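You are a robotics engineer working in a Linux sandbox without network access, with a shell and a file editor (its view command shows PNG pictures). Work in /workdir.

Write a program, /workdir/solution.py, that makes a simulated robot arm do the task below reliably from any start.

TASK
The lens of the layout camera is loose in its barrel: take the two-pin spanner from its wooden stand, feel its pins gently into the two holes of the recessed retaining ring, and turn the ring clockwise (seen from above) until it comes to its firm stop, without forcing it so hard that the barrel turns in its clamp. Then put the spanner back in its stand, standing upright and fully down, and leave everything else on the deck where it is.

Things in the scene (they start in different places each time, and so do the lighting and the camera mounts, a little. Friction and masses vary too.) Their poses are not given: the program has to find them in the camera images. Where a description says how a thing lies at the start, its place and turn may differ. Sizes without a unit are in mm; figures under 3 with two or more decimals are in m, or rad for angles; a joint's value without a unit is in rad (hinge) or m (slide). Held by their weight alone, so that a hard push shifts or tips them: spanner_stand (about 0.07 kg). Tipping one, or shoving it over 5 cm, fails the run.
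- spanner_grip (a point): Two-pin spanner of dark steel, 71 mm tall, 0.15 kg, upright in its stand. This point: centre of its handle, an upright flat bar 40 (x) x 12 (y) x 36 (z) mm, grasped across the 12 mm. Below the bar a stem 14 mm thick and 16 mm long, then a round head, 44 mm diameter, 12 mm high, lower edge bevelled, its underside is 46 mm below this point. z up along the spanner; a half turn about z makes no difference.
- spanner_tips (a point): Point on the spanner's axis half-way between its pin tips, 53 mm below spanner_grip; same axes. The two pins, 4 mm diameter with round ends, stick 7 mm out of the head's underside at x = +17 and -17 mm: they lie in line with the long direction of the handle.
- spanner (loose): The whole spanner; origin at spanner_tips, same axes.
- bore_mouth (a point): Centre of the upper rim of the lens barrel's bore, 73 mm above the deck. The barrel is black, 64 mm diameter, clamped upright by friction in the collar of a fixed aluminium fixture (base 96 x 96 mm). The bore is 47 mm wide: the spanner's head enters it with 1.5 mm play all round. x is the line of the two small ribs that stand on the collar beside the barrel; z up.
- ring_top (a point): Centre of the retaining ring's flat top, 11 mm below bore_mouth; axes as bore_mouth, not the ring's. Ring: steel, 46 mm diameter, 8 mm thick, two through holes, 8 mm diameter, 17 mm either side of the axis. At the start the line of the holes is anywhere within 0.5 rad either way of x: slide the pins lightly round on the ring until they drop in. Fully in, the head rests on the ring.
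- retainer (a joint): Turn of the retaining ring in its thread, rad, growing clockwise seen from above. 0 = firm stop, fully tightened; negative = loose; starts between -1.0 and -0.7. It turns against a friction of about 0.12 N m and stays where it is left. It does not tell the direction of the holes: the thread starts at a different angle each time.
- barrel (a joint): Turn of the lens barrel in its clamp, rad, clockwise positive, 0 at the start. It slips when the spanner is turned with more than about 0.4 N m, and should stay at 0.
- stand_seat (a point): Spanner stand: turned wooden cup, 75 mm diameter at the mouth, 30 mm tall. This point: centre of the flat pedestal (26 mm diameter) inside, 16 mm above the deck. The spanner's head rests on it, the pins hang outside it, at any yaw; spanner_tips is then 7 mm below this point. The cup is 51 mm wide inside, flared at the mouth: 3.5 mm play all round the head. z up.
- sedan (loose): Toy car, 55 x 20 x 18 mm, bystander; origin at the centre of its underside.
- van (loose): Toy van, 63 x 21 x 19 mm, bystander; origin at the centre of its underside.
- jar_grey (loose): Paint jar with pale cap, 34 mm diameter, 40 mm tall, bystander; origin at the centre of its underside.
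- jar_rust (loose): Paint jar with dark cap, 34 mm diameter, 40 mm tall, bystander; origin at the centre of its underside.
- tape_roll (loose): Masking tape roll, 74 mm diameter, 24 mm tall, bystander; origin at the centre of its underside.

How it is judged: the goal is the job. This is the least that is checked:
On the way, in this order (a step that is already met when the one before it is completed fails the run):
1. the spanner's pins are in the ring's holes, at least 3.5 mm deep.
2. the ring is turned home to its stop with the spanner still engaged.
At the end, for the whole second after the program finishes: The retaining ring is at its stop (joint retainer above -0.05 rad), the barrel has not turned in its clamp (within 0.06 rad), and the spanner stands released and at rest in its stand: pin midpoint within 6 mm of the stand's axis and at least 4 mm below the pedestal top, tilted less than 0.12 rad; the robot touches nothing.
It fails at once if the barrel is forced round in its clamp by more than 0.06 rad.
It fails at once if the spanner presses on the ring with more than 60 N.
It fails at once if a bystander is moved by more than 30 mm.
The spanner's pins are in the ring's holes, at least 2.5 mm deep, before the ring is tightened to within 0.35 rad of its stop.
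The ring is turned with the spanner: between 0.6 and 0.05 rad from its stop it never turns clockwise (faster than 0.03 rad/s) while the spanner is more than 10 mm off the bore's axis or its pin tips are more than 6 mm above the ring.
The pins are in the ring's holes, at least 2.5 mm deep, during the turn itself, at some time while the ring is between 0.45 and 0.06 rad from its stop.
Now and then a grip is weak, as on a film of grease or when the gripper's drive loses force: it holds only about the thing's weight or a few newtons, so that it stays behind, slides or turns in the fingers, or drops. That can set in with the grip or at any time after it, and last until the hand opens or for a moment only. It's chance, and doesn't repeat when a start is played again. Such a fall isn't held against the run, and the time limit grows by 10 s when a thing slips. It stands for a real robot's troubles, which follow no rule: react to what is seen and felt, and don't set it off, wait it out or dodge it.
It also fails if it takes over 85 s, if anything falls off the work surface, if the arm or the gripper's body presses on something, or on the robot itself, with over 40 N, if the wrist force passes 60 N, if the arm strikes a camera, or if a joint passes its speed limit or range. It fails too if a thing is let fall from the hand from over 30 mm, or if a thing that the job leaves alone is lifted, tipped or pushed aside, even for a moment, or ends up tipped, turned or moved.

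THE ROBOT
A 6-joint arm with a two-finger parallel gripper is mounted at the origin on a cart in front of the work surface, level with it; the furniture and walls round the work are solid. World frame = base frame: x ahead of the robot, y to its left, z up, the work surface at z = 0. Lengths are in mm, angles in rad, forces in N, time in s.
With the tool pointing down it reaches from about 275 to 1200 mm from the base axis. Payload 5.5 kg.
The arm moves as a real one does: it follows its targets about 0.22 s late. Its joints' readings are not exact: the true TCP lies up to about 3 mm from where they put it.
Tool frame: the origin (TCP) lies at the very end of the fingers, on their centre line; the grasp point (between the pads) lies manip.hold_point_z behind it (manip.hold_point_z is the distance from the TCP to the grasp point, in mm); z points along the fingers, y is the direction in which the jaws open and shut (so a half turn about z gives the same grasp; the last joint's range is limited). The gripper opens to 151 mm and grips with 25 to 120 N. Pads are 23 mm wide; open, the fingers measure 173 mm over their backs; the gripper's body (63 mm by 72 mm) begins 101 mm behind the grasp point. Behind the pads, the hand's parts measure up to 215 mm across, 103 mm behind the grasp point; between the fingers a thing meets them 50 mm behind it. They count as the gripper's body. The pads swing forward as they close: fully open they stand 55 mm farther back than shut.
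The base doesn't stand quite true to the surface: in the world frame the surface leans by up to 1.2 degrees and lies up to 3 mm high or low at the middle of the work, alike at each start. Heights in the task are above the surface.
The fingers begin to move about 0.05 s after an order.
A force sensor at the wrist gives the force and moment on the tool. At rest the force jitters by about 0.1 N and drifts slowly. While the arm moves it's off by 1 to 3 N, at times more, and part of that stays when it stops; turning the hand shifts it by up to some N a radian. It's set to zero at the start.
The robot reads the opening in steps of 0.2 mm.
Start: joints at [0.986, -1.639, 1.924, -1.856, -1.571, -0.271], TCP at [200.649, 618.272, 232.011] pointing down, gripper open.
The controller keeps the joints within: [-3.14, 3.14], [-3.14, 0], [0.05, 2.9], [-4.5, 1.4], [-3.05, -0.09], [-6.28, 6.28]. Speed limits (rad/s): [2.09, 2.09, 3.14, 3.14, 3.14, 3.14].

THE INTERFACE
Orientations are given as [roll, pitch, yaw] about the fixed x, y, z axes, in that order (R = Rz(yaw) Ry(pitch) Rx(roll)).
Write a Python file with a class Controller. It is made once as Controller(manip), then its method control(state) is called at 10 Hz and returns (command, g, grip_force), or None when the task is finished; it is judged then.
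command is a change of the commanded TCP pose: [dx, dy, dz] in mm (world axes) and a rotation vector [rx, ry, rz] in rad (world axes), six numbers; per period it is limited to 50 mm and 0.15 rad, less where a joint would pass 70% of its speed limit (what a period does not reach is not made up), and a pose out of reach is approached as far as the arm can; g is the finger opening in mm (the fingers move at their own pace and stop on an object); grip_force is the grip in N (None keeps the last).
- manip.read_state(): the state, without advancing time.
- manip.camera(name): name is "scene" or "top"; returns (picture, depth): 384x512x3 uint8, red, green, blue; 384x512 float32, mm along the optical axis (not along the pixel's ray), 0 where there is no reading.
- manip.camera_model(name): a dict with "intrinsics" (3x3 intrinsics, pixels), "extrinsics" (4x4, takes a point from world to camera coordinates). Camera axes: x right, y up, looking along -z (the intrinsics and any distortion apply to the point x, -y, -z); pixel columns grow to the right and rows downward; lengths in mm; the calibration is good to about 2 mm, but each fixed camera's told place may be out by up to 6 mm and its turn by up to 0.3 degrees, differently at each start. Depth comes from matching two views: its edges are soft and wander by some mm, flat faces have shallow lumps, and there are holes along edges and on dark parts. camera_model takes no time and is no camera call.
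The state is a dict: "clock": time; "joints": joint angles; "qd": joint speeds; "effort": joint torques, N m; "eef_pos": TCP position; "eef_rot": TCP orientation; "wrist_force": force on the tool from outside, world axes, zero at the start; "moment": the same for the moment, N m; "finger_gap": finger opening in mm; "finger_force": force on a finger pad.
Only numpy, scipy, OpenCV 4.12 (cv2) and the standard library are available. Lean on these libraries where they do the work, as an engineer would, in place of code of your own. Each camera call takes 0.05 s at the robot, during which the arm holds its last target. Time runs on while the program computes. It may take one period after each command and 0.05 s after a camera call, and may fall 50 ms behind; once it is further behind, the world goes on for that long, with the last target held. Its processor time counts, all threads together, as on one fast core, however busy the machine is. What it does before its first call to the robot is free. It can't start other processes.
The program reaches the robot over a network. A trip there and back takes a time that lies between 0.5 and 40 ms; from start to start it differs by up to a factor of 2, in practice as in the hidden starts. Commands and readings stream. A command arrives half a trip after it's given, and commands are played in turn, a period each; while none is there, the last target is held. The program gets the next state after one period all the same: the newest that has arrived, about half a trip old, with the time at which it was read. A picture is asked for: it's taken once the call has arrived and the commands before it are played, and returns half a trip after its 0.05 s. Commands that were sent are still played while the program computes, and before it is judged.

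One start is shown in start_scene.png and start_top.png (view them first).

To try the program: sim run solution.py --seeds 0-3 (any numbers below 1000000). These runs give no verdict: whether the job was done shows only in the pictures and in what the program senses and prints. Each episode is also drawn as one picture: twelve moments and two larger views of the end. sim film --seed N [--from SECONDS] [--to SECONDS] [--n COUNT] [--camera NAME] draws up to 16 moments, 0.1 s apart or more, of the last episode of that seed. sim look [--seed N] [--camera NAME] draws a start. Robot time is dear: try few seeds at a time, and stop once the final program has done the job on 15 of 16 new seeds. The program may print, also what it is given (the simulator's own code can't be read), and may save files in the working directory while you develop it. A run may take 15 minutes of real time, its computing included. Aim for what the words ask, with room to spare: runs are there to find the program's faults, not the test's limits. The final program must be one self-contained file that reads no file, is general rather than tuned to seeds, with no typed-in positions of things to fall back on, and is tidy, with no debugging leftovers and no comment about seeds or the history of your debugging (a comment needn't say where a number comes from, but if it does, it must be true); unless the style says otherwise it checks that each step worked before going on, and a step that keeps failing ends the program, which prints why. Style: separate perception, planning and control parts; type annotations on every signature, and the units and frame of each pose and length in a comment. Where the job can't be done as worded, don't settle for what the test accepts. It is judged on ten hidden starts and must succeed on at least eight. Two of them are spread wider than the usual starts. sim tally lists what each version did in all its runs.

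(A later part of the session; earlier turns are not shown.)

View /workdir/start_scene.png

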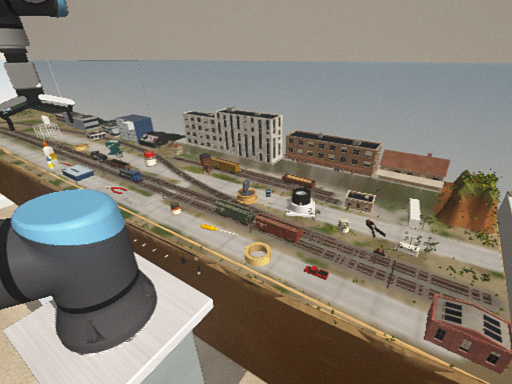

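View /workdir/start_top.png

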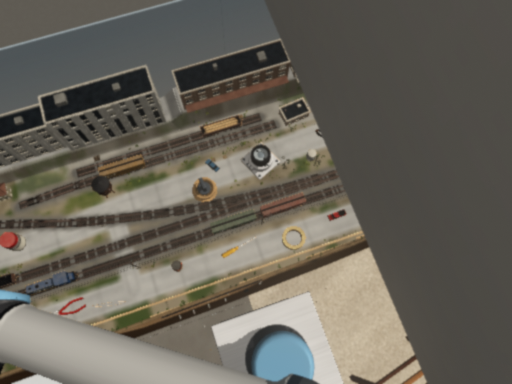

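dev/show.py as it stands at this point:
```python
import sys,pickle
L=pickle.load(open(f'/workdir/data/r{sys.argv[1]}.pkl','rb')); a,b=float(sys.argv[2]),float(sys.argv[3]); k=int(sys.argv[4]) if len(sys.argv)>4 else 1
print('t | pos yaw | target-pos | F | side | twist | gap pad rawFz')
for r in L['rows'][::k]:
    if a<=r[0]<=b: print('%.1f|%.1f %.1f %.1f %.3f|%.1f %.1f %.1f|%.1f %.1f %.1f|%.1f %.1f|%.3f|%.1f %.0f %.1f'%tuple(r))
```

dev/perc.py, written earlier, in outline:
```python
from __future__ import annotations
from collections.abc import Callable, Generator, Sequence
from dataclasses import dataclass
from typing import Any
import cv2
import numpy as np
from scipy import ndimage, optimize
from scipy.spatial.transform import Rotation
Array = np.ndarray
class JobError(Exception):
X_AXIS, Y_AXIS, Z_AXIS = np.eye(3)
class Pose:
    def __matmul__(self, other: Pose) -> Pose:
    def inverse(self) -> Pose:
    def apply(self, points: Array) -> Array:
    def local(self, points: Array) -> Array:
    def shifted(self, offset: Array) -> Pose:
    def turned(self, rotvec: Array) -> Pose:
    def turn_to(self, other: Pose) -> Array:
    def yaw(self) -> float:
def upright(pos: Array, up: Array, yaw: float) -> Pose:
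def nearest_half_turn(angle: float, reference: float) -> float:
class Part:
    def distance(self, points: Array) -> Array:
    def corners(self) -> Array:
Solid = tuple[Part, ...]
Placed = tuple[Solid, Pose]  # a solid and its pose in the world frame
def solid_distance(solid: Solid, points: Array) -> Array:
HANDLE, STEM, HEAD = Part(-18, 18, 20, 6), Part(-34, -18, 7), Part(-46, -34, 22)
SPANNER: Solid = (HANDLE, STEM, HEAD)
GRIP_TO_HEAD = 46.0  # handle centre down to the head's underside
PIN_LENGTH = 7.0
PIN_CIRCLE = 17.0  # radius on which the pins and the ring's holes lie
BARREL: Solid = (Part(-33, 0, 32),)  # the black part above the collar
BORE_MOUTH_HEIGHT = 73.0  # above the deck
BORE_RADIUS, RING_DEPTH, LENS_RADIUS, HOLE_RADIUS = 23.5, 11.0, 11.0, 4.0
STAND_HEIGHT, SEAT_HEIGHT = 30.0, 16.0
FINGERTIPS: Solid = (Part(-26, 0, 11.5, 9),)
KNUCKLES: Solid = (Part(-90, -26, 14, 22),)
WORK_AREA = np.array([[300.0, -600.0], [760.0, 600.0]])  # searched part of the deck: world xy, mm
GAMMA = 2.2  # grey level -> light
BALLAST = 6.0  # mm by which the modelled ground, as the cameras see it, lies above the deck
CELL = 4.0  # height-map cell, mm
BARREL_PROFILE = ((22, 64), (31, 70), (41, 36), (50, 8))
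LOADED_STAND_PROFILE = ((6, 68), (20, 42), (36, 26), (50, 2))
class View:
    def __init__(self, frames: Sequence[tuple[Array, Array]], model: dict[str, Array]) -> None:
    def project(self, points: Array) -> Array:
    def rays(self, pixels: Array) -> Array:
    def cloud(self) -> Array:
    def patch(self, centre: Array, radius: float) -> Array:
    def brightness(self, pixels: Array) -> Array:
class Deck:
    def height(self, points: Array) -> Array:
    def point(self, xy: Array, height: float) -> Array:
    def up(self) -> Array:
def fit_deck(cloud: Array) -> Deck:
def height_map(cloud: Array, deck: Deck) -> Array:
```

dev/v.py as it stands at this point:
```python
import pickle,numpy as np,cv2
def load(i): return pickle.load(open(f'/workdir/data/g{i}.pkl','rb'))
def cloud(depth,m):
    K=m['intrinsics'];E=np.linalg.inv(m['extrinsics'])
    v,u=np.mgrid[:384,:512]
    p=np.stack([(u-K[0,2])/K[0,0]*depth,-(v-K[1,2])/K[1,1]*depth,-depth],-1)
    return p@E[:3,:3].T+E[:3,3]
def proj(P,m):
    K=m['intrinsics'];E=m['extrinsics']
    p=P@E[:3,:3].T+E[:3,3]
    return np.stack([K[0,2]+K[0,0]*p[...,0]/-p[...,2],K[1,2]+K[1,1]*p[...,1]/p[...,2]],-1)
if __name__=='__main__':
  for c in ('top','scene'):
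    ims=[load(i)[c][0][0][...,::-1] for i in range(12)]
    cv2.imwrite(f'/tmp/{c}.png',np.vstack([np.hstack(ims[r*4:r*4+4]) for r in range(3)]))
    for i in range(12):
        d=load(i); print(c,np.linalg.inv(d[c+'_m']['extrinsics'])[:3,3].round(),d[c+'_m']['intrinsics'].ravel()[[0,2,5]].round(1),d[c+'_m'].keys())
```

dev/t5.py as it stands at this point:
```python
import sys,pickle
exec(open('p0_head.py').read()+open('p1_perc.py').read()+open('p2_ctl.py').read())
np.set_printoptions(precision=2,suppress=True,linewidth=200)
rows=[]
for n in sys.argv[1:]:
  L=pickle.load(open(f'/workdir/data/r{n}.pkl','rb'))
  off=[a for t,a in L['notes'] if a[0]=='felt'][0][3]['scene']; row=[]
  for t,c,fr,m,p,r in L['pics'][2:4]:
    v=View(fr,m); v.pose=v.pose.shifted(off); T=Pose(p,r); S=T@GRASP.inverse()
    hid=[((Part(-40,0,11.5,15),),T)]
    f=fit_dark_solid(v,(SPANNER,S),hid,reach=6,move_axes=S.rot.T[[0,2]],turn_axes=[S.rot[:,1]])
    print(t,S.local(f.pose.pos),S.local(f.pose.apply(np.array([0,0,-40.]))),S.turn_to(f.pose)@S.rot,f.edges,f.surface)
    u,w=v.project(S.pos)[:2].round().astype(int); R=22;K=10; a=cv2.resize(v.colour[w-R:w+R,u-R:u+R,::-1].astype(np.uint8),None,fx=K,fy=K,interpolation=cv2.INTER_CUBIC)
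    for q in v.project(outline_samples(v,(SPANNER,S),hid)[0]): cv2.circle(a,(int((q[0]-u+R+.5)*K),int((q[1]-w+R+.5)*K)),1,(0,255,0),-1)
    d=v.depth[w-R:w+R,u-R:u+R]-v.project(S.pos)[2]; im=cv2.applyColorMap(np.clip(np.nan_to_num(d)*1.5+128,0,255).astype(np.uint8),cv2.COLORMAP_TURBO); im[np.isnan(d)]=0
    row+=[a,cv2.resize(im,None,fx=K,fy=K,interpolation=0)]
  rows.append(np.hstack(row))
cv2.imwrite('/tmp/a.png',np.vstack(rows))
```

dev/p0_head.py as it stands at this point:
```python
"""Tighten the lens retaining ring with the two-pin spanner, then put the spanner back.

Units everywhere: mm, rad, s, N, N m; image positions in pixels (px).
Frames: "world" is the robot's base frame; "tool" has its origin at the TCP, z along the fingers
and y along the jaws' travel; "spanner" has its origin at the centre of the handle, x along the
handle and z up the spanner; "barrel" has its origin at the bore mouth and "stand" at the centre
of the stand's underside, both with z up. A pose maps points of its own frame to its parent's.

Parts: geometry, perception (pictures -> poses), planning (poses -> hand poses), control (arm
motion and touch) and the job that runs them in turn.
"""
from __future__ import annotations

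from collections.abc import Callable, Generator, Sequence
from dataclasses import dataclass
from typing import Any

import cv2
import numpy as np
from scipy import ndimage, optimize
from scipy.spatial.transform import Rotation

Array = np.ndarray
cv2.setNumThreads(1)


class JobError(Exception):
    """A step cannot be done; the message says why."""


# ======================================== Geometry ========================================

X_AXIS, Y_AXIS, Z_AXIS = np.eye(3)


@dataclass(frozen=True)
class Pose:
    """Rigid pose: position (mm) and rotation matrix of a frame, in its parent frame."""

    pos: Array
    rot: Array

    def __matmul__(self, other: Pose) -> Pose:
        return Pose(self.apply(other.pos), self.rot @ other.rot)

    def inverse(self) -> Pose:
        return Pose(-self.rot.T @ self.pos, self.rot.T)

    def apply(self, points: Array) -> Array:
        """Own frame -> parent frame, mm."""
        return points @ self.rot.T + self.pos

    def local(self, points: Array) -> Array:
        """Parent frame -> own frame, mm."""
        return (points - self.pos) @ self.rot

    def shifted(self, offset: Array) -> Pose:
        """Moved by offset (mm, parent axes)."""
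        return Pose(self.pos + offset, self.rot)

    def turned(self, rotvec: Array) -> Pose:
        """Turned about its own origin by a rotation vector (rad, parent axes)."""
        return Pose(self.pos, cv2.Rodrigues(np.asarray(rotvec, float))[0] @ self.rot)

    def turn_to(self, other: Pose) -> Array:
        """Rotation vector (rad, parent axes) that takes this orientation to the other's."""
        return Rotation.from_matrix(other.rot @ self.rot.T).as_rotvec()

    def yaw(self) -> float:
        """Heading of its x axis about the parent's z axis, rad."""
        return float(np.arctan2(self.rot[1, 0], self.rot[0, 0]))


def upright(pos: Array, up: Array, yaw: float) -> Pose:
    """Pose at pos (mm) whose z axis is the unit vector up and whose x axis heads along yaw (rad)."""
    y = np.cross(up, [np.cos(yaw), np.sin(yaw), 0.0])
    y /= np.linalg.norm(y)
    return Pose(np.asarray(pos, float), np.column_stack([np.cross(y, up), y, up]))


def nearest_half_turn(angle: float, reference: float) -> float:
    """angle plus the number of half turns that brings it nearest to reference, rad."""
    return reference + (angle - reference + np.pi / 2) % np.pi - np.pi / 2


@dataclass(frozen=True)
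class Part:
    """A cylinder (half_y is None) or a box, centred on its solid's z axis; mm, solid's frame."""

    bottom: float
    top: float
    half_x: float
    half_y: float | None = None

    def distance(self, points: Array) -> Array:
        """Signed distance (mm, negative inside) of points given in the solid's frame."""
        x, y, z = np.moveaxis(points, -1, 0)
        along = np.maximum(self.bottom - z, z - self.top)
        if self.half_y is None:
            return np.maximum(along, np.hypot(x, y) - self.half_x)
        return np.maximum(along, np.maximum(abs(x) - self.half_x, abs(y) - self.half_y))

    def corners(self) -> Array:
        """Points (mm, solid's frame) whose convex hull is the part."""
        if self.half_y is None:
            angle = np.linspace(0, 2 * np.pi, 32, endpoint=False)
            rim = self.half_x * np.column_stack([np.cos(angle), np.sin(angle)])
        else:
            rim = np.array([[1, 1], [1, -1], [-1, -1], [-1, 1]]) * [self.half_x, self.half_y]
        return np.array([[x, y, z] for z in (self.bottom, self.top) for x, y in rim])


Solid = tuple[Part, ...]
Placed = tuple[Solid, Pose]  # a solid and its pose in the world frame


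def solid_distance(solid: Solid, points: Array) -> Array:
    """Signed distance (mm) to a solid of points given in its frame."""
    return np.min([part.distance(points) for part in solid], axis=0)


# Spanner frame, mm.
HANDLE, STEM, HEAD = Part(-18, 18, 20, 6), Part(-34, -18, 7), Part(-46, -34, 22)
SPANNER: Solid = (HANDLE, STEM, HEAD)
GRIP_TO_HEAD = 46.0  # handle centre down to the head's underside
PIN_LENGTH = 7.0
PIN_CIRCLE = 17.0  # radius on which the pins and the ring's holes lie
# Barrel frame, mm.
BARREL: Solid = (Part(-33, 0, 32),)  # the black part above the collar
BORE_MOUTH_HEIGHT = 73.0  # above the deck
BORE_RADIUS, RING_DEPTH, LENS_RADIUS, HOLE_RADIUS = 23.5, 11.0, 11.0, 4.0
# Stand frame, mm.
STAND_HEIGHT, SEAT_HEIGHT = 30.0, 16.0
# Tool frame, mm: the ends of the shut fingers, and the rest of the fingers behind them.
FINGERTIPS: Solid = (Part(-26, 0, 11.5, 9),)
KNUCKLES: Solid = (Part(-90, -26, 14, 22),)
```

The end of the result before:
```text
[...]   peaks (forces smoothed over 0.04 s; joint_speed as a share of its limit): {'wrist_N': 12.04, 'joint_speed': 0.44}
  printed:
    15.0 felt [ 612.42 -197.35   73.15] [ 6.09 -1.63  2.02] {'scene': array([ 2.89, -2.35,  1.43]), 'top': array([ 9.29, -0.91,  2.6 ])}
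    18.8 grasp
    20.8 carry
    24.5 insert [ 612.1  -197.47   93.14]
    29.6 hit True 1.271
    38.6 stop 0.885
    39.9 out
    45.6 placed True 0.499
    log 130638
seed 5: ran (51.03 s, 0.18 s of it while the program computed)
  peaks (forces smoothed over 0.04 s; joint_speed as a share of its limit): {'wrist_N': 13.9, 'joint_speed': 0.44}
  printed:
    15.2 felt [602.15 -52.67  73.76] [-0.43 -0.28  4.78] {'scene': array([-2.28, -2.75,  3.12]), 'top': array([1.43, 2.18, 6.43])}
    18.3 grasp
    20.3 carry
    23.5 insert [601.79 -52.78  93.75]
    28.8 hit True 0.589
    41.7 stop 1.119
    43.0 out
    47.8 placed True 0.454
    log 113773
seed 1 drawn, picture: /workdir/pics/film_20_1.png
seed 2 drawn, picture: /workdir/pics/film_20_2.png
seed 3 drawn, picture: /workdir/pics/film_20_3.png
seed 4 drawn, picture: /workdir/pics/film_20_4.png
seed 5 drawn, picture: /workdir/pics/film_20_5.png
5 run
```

```bash
cd /workdir/dev; python3 t5.py 123920 121164 110099 130638; for n in 110099 130638 113773; do python3 -c "
import pickle,numpy as np
r=np.array(pickle.load(open('../data/r$n.pkl','rb'))['rows']); t=r[:,13]; print(t.max(), np.median(t[t>.06]))"; done; python3 show.py 110099 41.5 43; cd ..; sim film --seed 1 --from 19 --to 26 --n 16 --camera scene
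```

View /tmp/a.png

View /workdir/pics/film_20_1.png

```text
21.575 [ 3.64 -0.    2.24] [ -1.84  -0.   -37.38] [-0.    0.14 -0.  ] 0.5024553537368774 1.0
24.2417 [-3.46 -0.   -6.37] [  4.59  -0.   -45.56] [-0.  -0.2 -0. ] 0.3830518424510956 0.47297297297297297
22.35 [ 3.17 -0.    2.9 ] [ -4.36  -0.   -36.38] [-0.    0.19  0.  ] 0.7125370502471924 0.9444444444444444
25.6083 [-1.3  -0.    0.93] [ -1.74  -0.   -39.07] [-0.    0.01 -0.  ] 0.34773045778274536 0.891566265060241
22.9083 [ 0.31 -0.    2.94] [  0.09  -0.   -37.06] [ 0.    0.01 -0.  ] 0.5791693925857544 0.8666666666666667
26.0833 [ 0.02 -0.    4.94] [  1.54  -0.   -35.03] [-0.   -0.04 -0.  ] 0.5733431577682495 0.9578947368421052
20.7833 [1.29 0.   1.28] [ -2.95   0.   -38.49] [ 0.    0.11 -0.  ] 0.5836116671562195 1.0
24.05 [-1.23 -0.    2.56] [ -1.94  -0.   -37.44] [ 0.    0.02 -0.  ] 0.3968753516674042 0.9571428571428572
0.300245360459992 0.11851007492656222
0.27922146746208143 0.12468105395294335
0.2607450050979325 0.1180677663928322
t | pos yaw | target-pos | F | side | twist | gap pad rawFz
41.5|601.9 -272.0 92.6 -1.109|0.1 -0.1 0.1|-0.0 -0.1 0.1|0.1 -0.0|0.130|9.2 70 -1.7
41.6|601.9 -272.0 92.6 -1.115|0.1 -0.1 0.1|-0.0 -0.1 0.2|0.1 -0.0|0.115|9.2 70 -1.7
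41.8|601.9 -272.0 92.6 -1.121|0.1 -0.1 0.1|-0.1 -0.5 0.3|0.1 -0.1|0.146|9.2 70 -1.6
41.9|601.9 -272.0 92.6 -1.127|0.1 -0.1 0.1|-0.1 -0.5 0.4|0.1 -0.1|0.217|9.2 70 -1.5
42.0|601.9 -272.0 92.6 -1.133|0.1 -0.1 0.1|-0.1 -0.2 0.5|-0.0 -0.1|0.300|9.2 70 -1.4
42.0|601.9 -272.0 92.6 -1.133|0.1 -0.1 0.1|-0.3 -0.4 0.4|-0.0 -0.1|0.259|9.2 70 -1.4
42.1|601.9 -272.0 92.6 -1.129|0.1 -0.1 0.1|-0.1 -0.3 0.3|0.0 -0.1|0.188|9.2 70 -1.5
42.2|601.9 -272.0 92.6 -1.126|0.1 -0.1 0.1|-0.2 -0.4 0.3|-0.0 -0.1|0.172|9.2 70 -1.5
42.4|601.9 -272.0 92.6 -1.125|0.1 -0.1 0.1|-0.2 -0.3 0.2|-0.1 -0.1|0.140|9.2 70 -1.7
42.5|601.9 -272.0 92.6 -1.124|0.1 -0.1 0.1|-0.0 -0.3 0.2|0.0 -0.1|0.140|9.2 70 -1.7
42.5|601.9 -272.0 92.6 -1.124|0.1 -0.1 0.1|-0.1 -0.4 0.3|-0.0 -0.1|0.143|9.2 70 -1.5
42.6|601.9 -272.0 92.6 -1.124|0.1 -0.1 0.1|-0.2 -0.2 0.3|-0.0 -0.1|0.134|9.2 70 -1.5
42.8|601.9 -272.0 92.6 -1.114|0.1 -0.1 0.1|-0.1 -0.2 0.1|-0.0 -0.0|0.022|9.2 70 -1.7
42.9|601.9 -272.0 92.6 -1.090|0.1 -0.1 0.1|-0.1 -0.3 -0.2|-0.0 -0.0|-0.019|9.2 70 -2.0
43.0|601.9 -272.0 92.6 -1.067|0.1 -0.1 0.1|-0.1 0.2 -0.1|0.0 -0.0|-0.009|9.2 70 -1.9
picture: /workdir/pics/part_0_1.png
```

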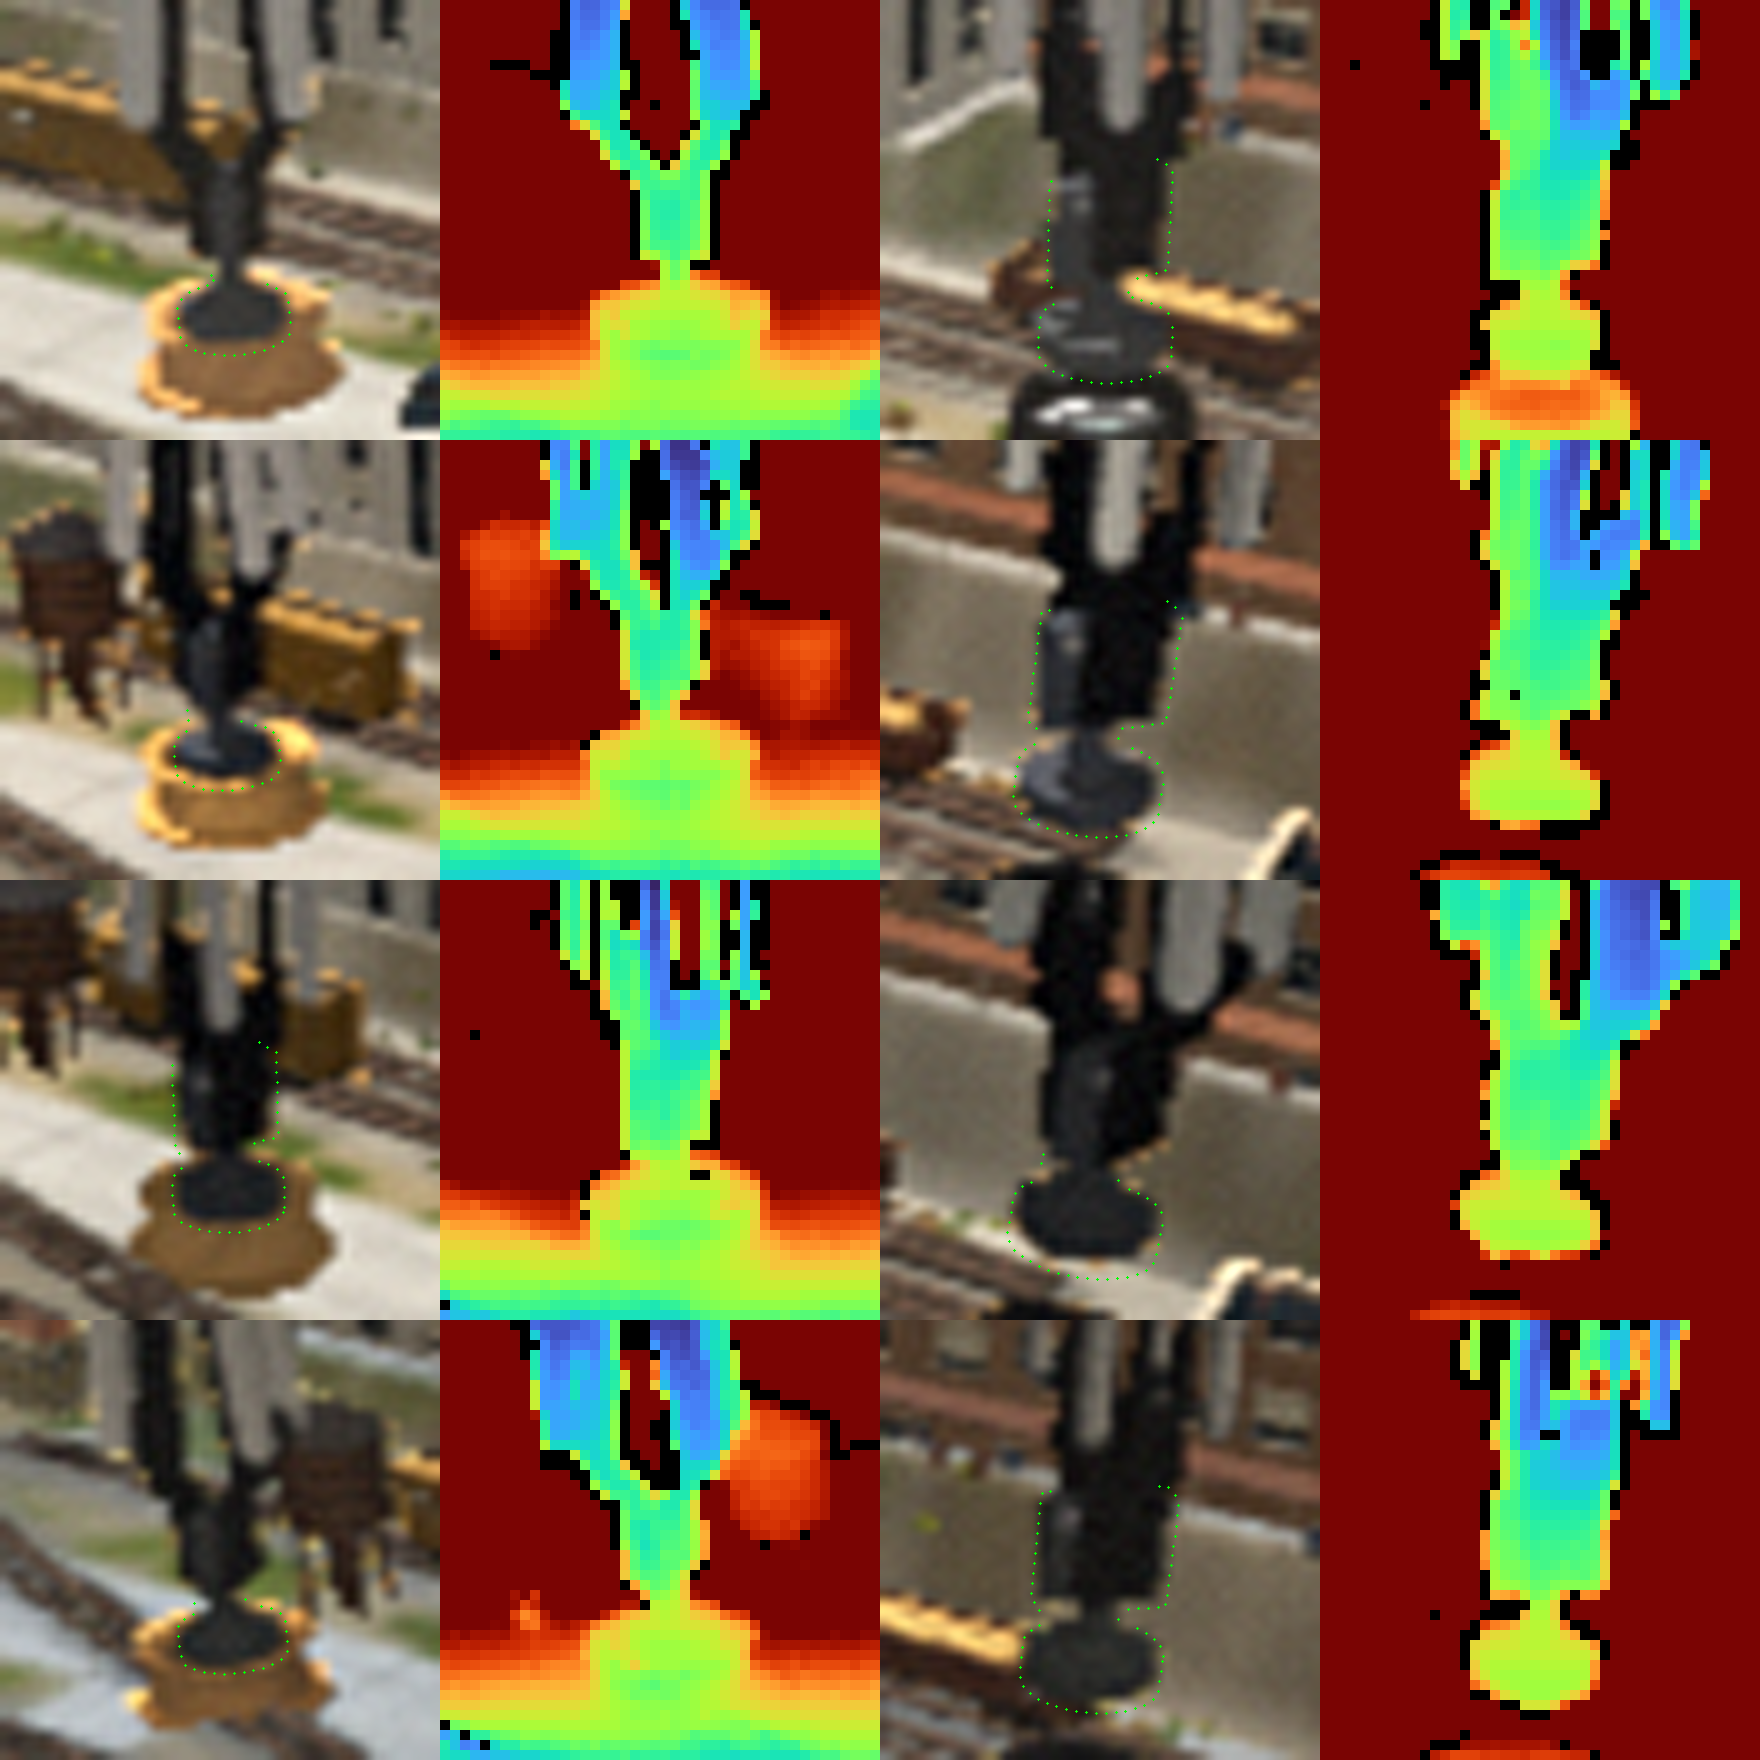

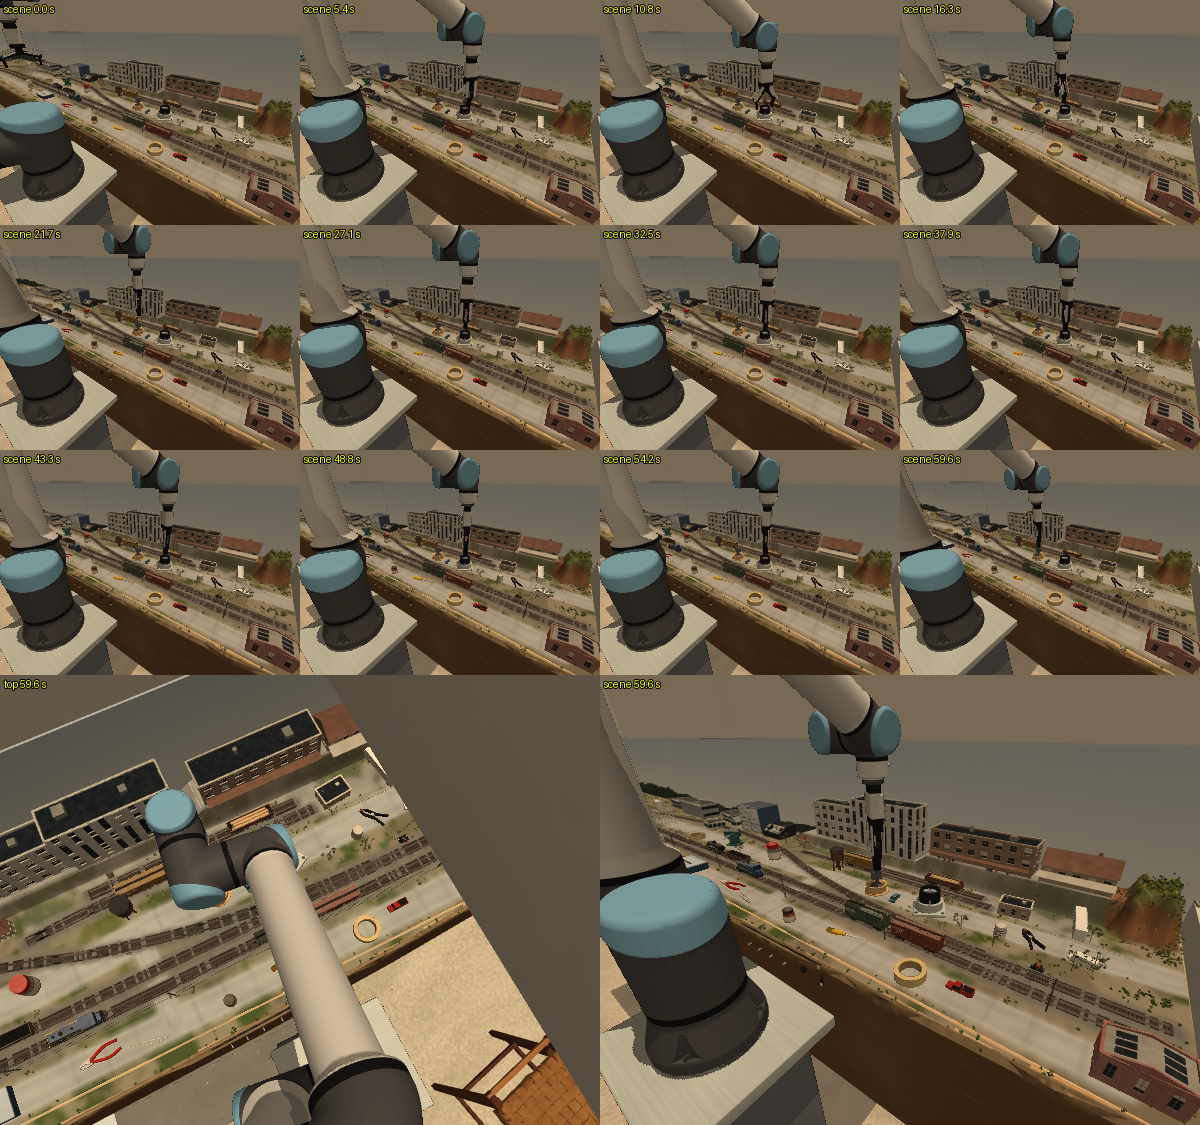

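```bash
cd /workdir/dev; python3 - <<'E'
s=open('p0_head.py').read()
s=s.replace("""HANDLE, STEM, HEAD = Part(-18, 18, 20, 6), Part(-34, -18, 7), Part(-46, -34, 22)
SPANNER: Solid = (HANDLE, STEM, HEAD)""","""HANDLE, STEM, HEAD, BEVEL = Part(-18, 18, 20, 6), Part(-34, -18, 7), Part(-42, -34, 22), Part(-46, -42, 19.5)
SPANNER: Solid = (HANDLE, STEM, HEAD, BEVEL)""")
s=s.replace("""# Tool frame, mm: the ends of the shut fingers, and the rest of the fingers behind them.
FINGERTIPS: Solid = (Part(-26, 0, 11.5, 9),)
KNUCKLES: Solid = (Part(-90, -26, 14, 22),)
""","""# Tool frame, mm.
PAD_HALF_WIDTH, FINGER_THICKNESS, FINGERTIP_LENGTH = 11.5, 8.5, 30.0
""")
open('p0_head.py','w').write(s)
E
cat > p1b.py <<'E'


@dataclass(frozen=True)
class Backdrop:
    """What a camera saw at the start, with the spanner painted out."""

    grey: Array
    depth: Array  # mm

    @staticmethod
    def behind(view: View, spanner: Pose) -> Backdrop:
        """spanner is its world pose in that view."""
        pixels = view.patch(spanner.pos, 70.0)
        covered = np.zeros(view.grey.shape, np.uint8)
        covered[pixels[..., 1], pixels[..., 0]] = np.isfinite(render_depth(view, (SPANNER, spanner), pixels))
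        covered = ndimage.binary_dilation(covered, iterations=2)

        def fill(image: Array, gaps: Array) -> Array:
            return image[tuple(ndimage.distance_transform_edt(gaps, return_distances=False, return_indices=True))]

        return Backdrop(fill(view.grey, covered), fill(view.depth, covered | np.isnan(view.depth)))


class SpannerImage:
    """The part of a view round a world point, to be compared with drawings of the spanner."""

    def __init__(self, view: View, backdrop: Backdrop, centre: Array, hand: Pose | None = None, gap: float = 0.0) -> None:
        """centre in mm; hand is the world tool pose and gap the fingers' (mm) if they are in the picture."""
        self.view = view
        pixels = view.patch(centre, 62.0)
        at = (pixels[..., 1], pixels[..., 0])
        self.fine = (np.repeat(np.repeat(pixels, 2, axis=0), 2, axis=1)
                     + np.tile([[[-0.25, -0.25], [0.25, -0.25]], [[-0.25, 0.25], [0.25, 0.25]]], (*pixels.shape[:2], 1)))
        self.far = view.project(centre)[2] + 70.0  # mm; all depths are cut off here
        self.grey, self.depth = view.grey[at], np.minimum(view.depth[at], self.far)
        self.steel = np.percentile(self.grey, 4) + 8  # the spanner's grey level
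        self.back_grey, self.back_depth = (np.kron(image[at], np.ones((2, 2))) for image in (backdrop.grey, backdrop.depth))
        self.back_depth = np.minimum(self.back_depth, self.far)
        self.used = np.ones(self.grey.shape, bool)
        if hand is not None:
            tips = Part(-FINGERTIP_LENGTH, 0, PAD_HALF_WIDTH, gap / 2 + FINGER_THICKNESS)
            depth = render_depth(view, ((tips,), hand), self.fine)
            self.back_grey[np.isfinite(depth)], self.back_depth = self.steel, np.minimum(self.back_depth, depth)
            knuckles = Part(-200, -FINGERTIP_LENGTH, 24, gap / 2 + 40)
            self.used = np.isinf(render_depth(view, ((knuckles,), hand), pixels))

    def draw(self, pose: Pose) -> tuple[Array, Array, Array]:
        """Cover (0 to 1), grey level and depth (mm) of each pixel with the spanner at a world pose."""
        depth = render_depth(self.view, (SPANNER, pose), self.fine)
        cover = depth < self.back_depth + 10
        layers = (cover, np.where(cover, self.steel, self.back_grey), np.minimum(depth, self.back_depth))
        return tuple(cv2.resize(cv2.GaussianBlur(layer.astype(np.float32), (7, 7), 1.3), self.grey.shape[::-1],
                                interpolation=cv2.INTER_AREA) for layer in layers)

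    def residuals(self, pose: Pose) -> Array:
        _, grey, depth = self.draw(pose)
        return np.concatenate([(grey - self.grey)[self.used] / 25, np.nan_to_num(depth - self.depth)[self.used] / 10])

    def agreement(self, pose: Pose) -> float:
        """Share of the pixels on the spanner at a world pose that are dark and at the right depth."""
        cover, _, depth = self.draw(pose)
        on = (cover > 0.85) & self.used & np.isfinite(self.depth)
        return float(np.sum(on & (abs(depth - self.depth) < 12) & (self.grey < self.steel + 55)) / max(on.sum(), 8))


def match_spanner(images: Sequence[SpannerImage], guesses: Sequence[Pose], freedom: Array, keep: int = 1) -> tuple[Pose, float]:
    """The spanner's world pose that best explains the images, and the agreement there (0 to 1).

    The best few guesses are refined. Each row of freedom is one small allowed motion in the
    spanner frame: a shift (mm) and a rotation vector (rad).
    """
    def residuals(step: Array, guess: Pose) -> Array:
        pose = moved(step, guess)
        return np.concatenate([image.residuals(pose) for image in images] + [0.3 * step])

    def moved(step: Array, guess: Pose) -> Pose:
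        motion = step @ freedom
        return guess.turned(guess.rot @ motion[3:]).shifted(guess.rot @ motion[:3])

    def jacobian(step: Array, guess: Pose) -> Array:
        return np.column_stack([residuals(step + unit, guess) - residuals(step - unit, guess)
                                for unit in np.eye(len(step)) / 2])

    start = np.zeros(len(freedom))
    ranked = sorted(guesses, key=lambda guess: np.sum(np.sqrt(1 + residuals(start, guess) ** 2)))
    fits = [(optimize.least_squares(residuals, start, jacobian, loss="soft_l1", ftol=1e-3, x_scale=4.0,
                                    max_nfev=10, args=(guess,)), guess) for guess in ranked[:keep]]
    fit, guess = min(fits, key=lambda pair: pair[0].cost)
    pose = moved(fit.x, guess)
    return pose, max(image.agreement(pose) for image in images)


ANY_MOTION = np.diag([2.0, 2.0, 2.0, 0.06, 0.06, 0.12])
E
cat > t5.py <<'E'
import sys,pickle,time
exec(open('p0_head.py').read()+open('p1_perc.py').read()+open('p1b.py').read()+open('p2_ctl.py').read())
np.set_printoptions(precision=2,suppress=True,linewidth=200)
rows=[]
for n in sys.argv[1:]:
  L=pickle.load(open(f'/workdir/data/r{n}.pkl','rb'))
  V=[View(p[2],p[3]) for p in L['pics']]; lay=survey(V[0],V[1])
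  fe=[a for t,a in L['notes'] if a[0]=='felt'][0]; off=fe[3]['scene']; lay.anchor(fe[1]); row=[]
  hit=[a for t,a in L['notes'] if a[0]=='hit'][0][2]
  for v in V[1:]: v.pose=v.pose.shifted(off)
  bd=Backdrop.behind(V[1],lay.spanner)
  t,c,fr,m,p,r=L['pics'][3]; v=V[3]; T=Pose(p,r); S=T@GRASP.inverse(); t0=time.process_time()
  im=SpannerImage(v,bd,S.apply(-20*Z_AXIS),T,12)
  f,a=match_spanner([im],[S.shifted(-k*S.rot[:,2]) for k in (0,8,16,24)],ANY_MOTION[[0,2,4]])
  print(n,'hit %.1f'%hit,S.local(f.pos),S.local(f.apply(np.array([0,0,-40.])))+[0,0,40+hit],S.turn_to(f)@S.rot,a,'t %.2f'%(time.process_time()-t0))
  row+=[im.grey,im.draw(f)[1],(im.far-np.nan_to_num(im.depth,nan=im.far))*2*im.used,(im.far-im.draw(f)[2])*2]
  for k in (1,4):
    S=lay.spanner; T=Pose(*L['pics'][k][4:]); im=SpannerImage(V[k],bd,S.apply(-20*Z_AXIS),T,34)
    f,a=match_spanner([im],[S],ANY_MOTION); print('    stand',f.apply(-40*Z_AXIS)-S.apply(-40*Z_AXIS),S.turn_to(f)@S.rot,a)
  row+=[im.grey,im.draw(f)[1],(im.far-np.nan_to_num(im.depth,nan=im.far))*2*im.used,(im.far-im.draw(f)[2])*2]
  rows.append(np.hstack([cv2.resize(np.clip(x,0,255).astype(np.uint8),(240,240),interpolation=0) for x in row]))
cv2.imwrite('/tmp/a.png',np.vstack(rows))
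E
OMP_NUM_THREADS=1 python3 t5.py 123920 121164 110099 130638 113773
```

View /tmp/a.png

```text
123920 hit 1.5 [-0.29 -0.    0.69] [-2.35  0.    2.26] [ 0.    0.05 -0.  ] 0.9223300970873787 t 0.05
    stand [2.15 0.78 0.36] [-0.01  0.01  0.11] 0.8679245283018868
    stand [0.68 0.34 1.25] [-0.06  0.04  0.  ] 0.8653846153846154
121164 hit 3.0 [ 2.94 -0.    0.22] [-0.49  0.    3.41] [ 0.    0.09 -0.  ] 0.8037383177570093 t 0.06
    stand [3.   2.57 1.85] [-0.03 -0.04  0.23] 0.8888888888888888
    stand [1.93 2.91 2.75] [-0.02 -0.03  0.13] 0.9295774647887324
110099 hit -0.6 [ 2.58 -0.    4.1 ] [-1.1  -0.    3.71] [-0.    0.09  0.  ] 0.9915254237288136 t 0.04
    stand [0.25 0.12 0.69] [-0.01 -0.02  0.15] 0.8962264150943396
    stand [3.94 2.29 1.02] [-0.1   0.08  0.16] 0.9897959183673469
130638 hit 1.3 [ 2.51 -0.    1.68] [-0.76  0.    3.09] [0.   0.08 0.  ] 0.8907563025210085 t 0.03
    stand [ 1.61  7.5  -1.99] [-0.06  0.06  0.06] 0.9074074074074074
    stand [ 1.83  2.45 -0.58] [-0.03  0.08  0.18] 0.9464285714285714
113773 hit 0.6 [2.7 0.  2. ] [-1.   -0.    2.76] [0.   0.09 0.  ] 0.8414634146341463 t 0.05
    stand [2.08 1.64 0.13] [ 0.   -0.02  0.14] 0.9175257731958762
    stand [ 4.16 -0.12  1.41] [-0.02  0.09  0.2 ] 0.9787234042553191
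```

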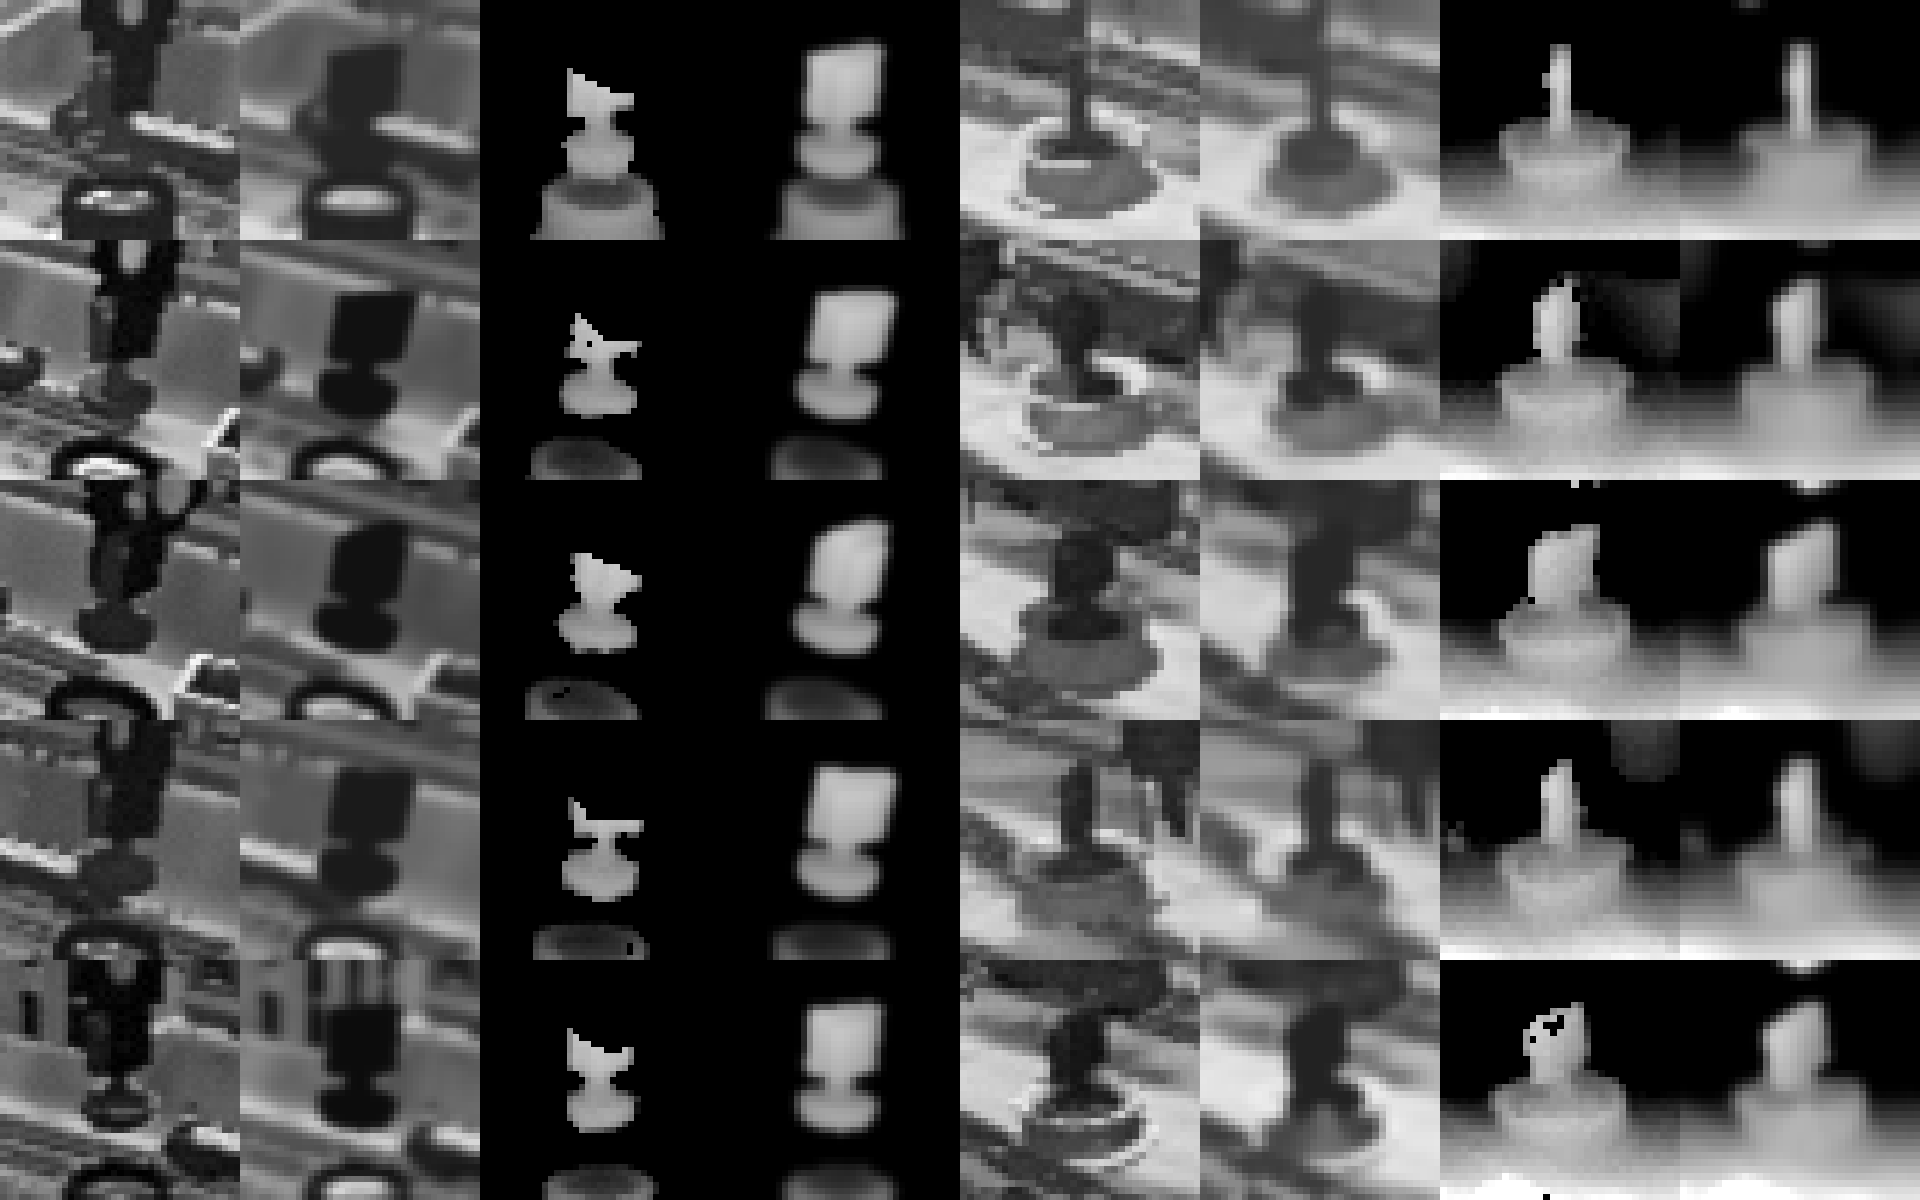

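```bash
cd /workdir/dev; python3 - <<'E'
s=open('p1b.py').read()
s=s.replace("""        self.grey, self.depth = view.grey[at], np.minimum(view.depth[at], self.far)
        self.steel = np.percentile(self.grey, 4) + 8  # the spanner's grey level
""","""        self.grey, self.depth = cv2.GaussianBlur(view.grey[at], (5, 5), 0.65), np.minimum(view.depth[at], self.far)
        self.steel = np.percentile(self.grey, 3) + 4  # the spanner's grey level
""")
s=s.replace("""        layers = (cover, np.where(cover, self.steel, self.back_grey), np.minimum(depth, self.back_depth))
        return tuple(cv2.resize(cv2.GaussianBlur(layer.astype(np.float32), (7, 7), 1.3), self.grey.shape[::-1],
                                interpolation=cv2.INTER_AREA) for layer in layers)
""","""        layers = ((cover, 1.3), (np.where(cover, self.steel, self.back_grey), 1.3), (np.minimum(depth, self.back_depth), 0.9))
        return tuple(cv2.resize(cv2.GaussianBlur(layer.astype(np.float32), (7, 7), blur), self.grey.shape[::-1],
                                interpolation=cv2.INTER_AREA) for layer, blur in layers)
""")
s=s.replace("knuckles = Part(-200, -FINGERTIP_LENGTH, 24, gap / 2 + 40)","knuckles = Part(-200, -FINGERTIP_LENGTH - 2, 18, gap / 2 + 28)")
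open('p1b.py','w').write(s)
s=open('t5.py').read()
s=s.replace("off=fe[3]['scene'];","off=fe[3]['scene']-[0,0,1.4];")
open('t5.py','w').write(s)
E
OMP_NUM_THREADS=1 python3 t5.py 123920 121164 110099 130638 113773
python3 - <<'E'
from perc import *
import perc
from v import load
perc.WORK_AREA[:]=[[250,-700],[1200,700]]
d=load(0); v=View(d['top'],d['top_m']); c=v.cloud()
for x in range(700,1200,50): 
    print(x,[int(np.percentile(c[(abs(c[:,0]-x-25)<25)&(abs(c[:,1]-y)<60)&(c[:,2]<700),2],98)) if ((abs(c[:,0]-x-25)<25)&(abs(c[:,1]-y)<60)&(c[:,2]<700)).any() else None for y in range(-300,500,120)])
print(np.percentile(c[c[:,2]>700],[1,99],axis=0))
E
```

```text
123920 hit 1.5 [ 0.31 -0.   -0.58] [-2.82 -0.    1.06] [-0.    0.08  0.  ] 0.9464285714285714 t 0.05
    stand [ 4.51  4.98 -2.1 ] [-0.05  0.12  0.11] 0.9777777777777777
    stand [ 0.66  1.41 -0.04] [-0.07  0.08  0.01] 0.8222222222222222
121164 hit 3.0 [ 2.59  0.   -0.39] [-0.62  0.    2.78] [0.   0.08 0.  ] 0.743801652892562 t 0.05
    stand [ 4.    4.07 -0.09] [-0.04 -0.05  0.24] 0.8823529411764706
    stand [2.97 3.63 0.85] [-0.01 -0.02  0.14] 0.9104477611940298
110099 hit -0.6 [3.18 0.   3.16] [-1.16  0.    2.84] [ 0.    0.11 -0.  ] 0.9615384615384616 t 0.06
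    stand [ 4.21  4.32 -1.98] [-0.08  0.02  0.17] 0.9204545454545454
    stand [ 4.33  3.42 -0.51] [-0.11  0.06  0.15] 0.9891304347826086
130638 hit 1.3 [ 1.22 -0.    0.36] [-0.62 -0.    1.67] [-0.    0.05 -0.  ] 0.9119496855345912 t 0.04
    stand [ 0.23  7.2  -2.71] [-0.09  0.07  0.06] 0.8823529411764706
    stand [-0.96  2.28 -0.72] [-0.07  0.04  0.18] 0.9215686274509803
113773 hit 0.6 [1.98 0.   0.61] [-1.09  0.    1.31] [-0.    0.08  0.  ] 0.8461538461538461 t 0.05
    stand [ 1.55  1.19 -1.05] [ 0.03 -0.04  0.14] 0.9347826086956522
    stand [ 4.28  0.59 -0.27] [-0.03  0.08  0.19] 0.9523809523809523
700 [47, 29, 44, 17, 67, 70, 35]
750 [103, 39, 46, 18, 21, 33, 19]
800 [188, 190, 191, 248, 250, 252, 251]
850 [201, 192, 201, 250, 261, 270, 268]
900 [365, 408, 461, 494, 546, 581, 504]
950 [None, None, None, None, None, None, None]
1000 [None, None, None, None, None, None, None]
1050 [None, None, None, None, None, None, None]
1100 [None, None, None, None, None, None, None]
1150 [None, None, None, None, None, None, None]
[[ 250.1326238  -191.23319551  774.09437245]
 [ 458.21053748  -34.97027556 1139.89640388]]
```

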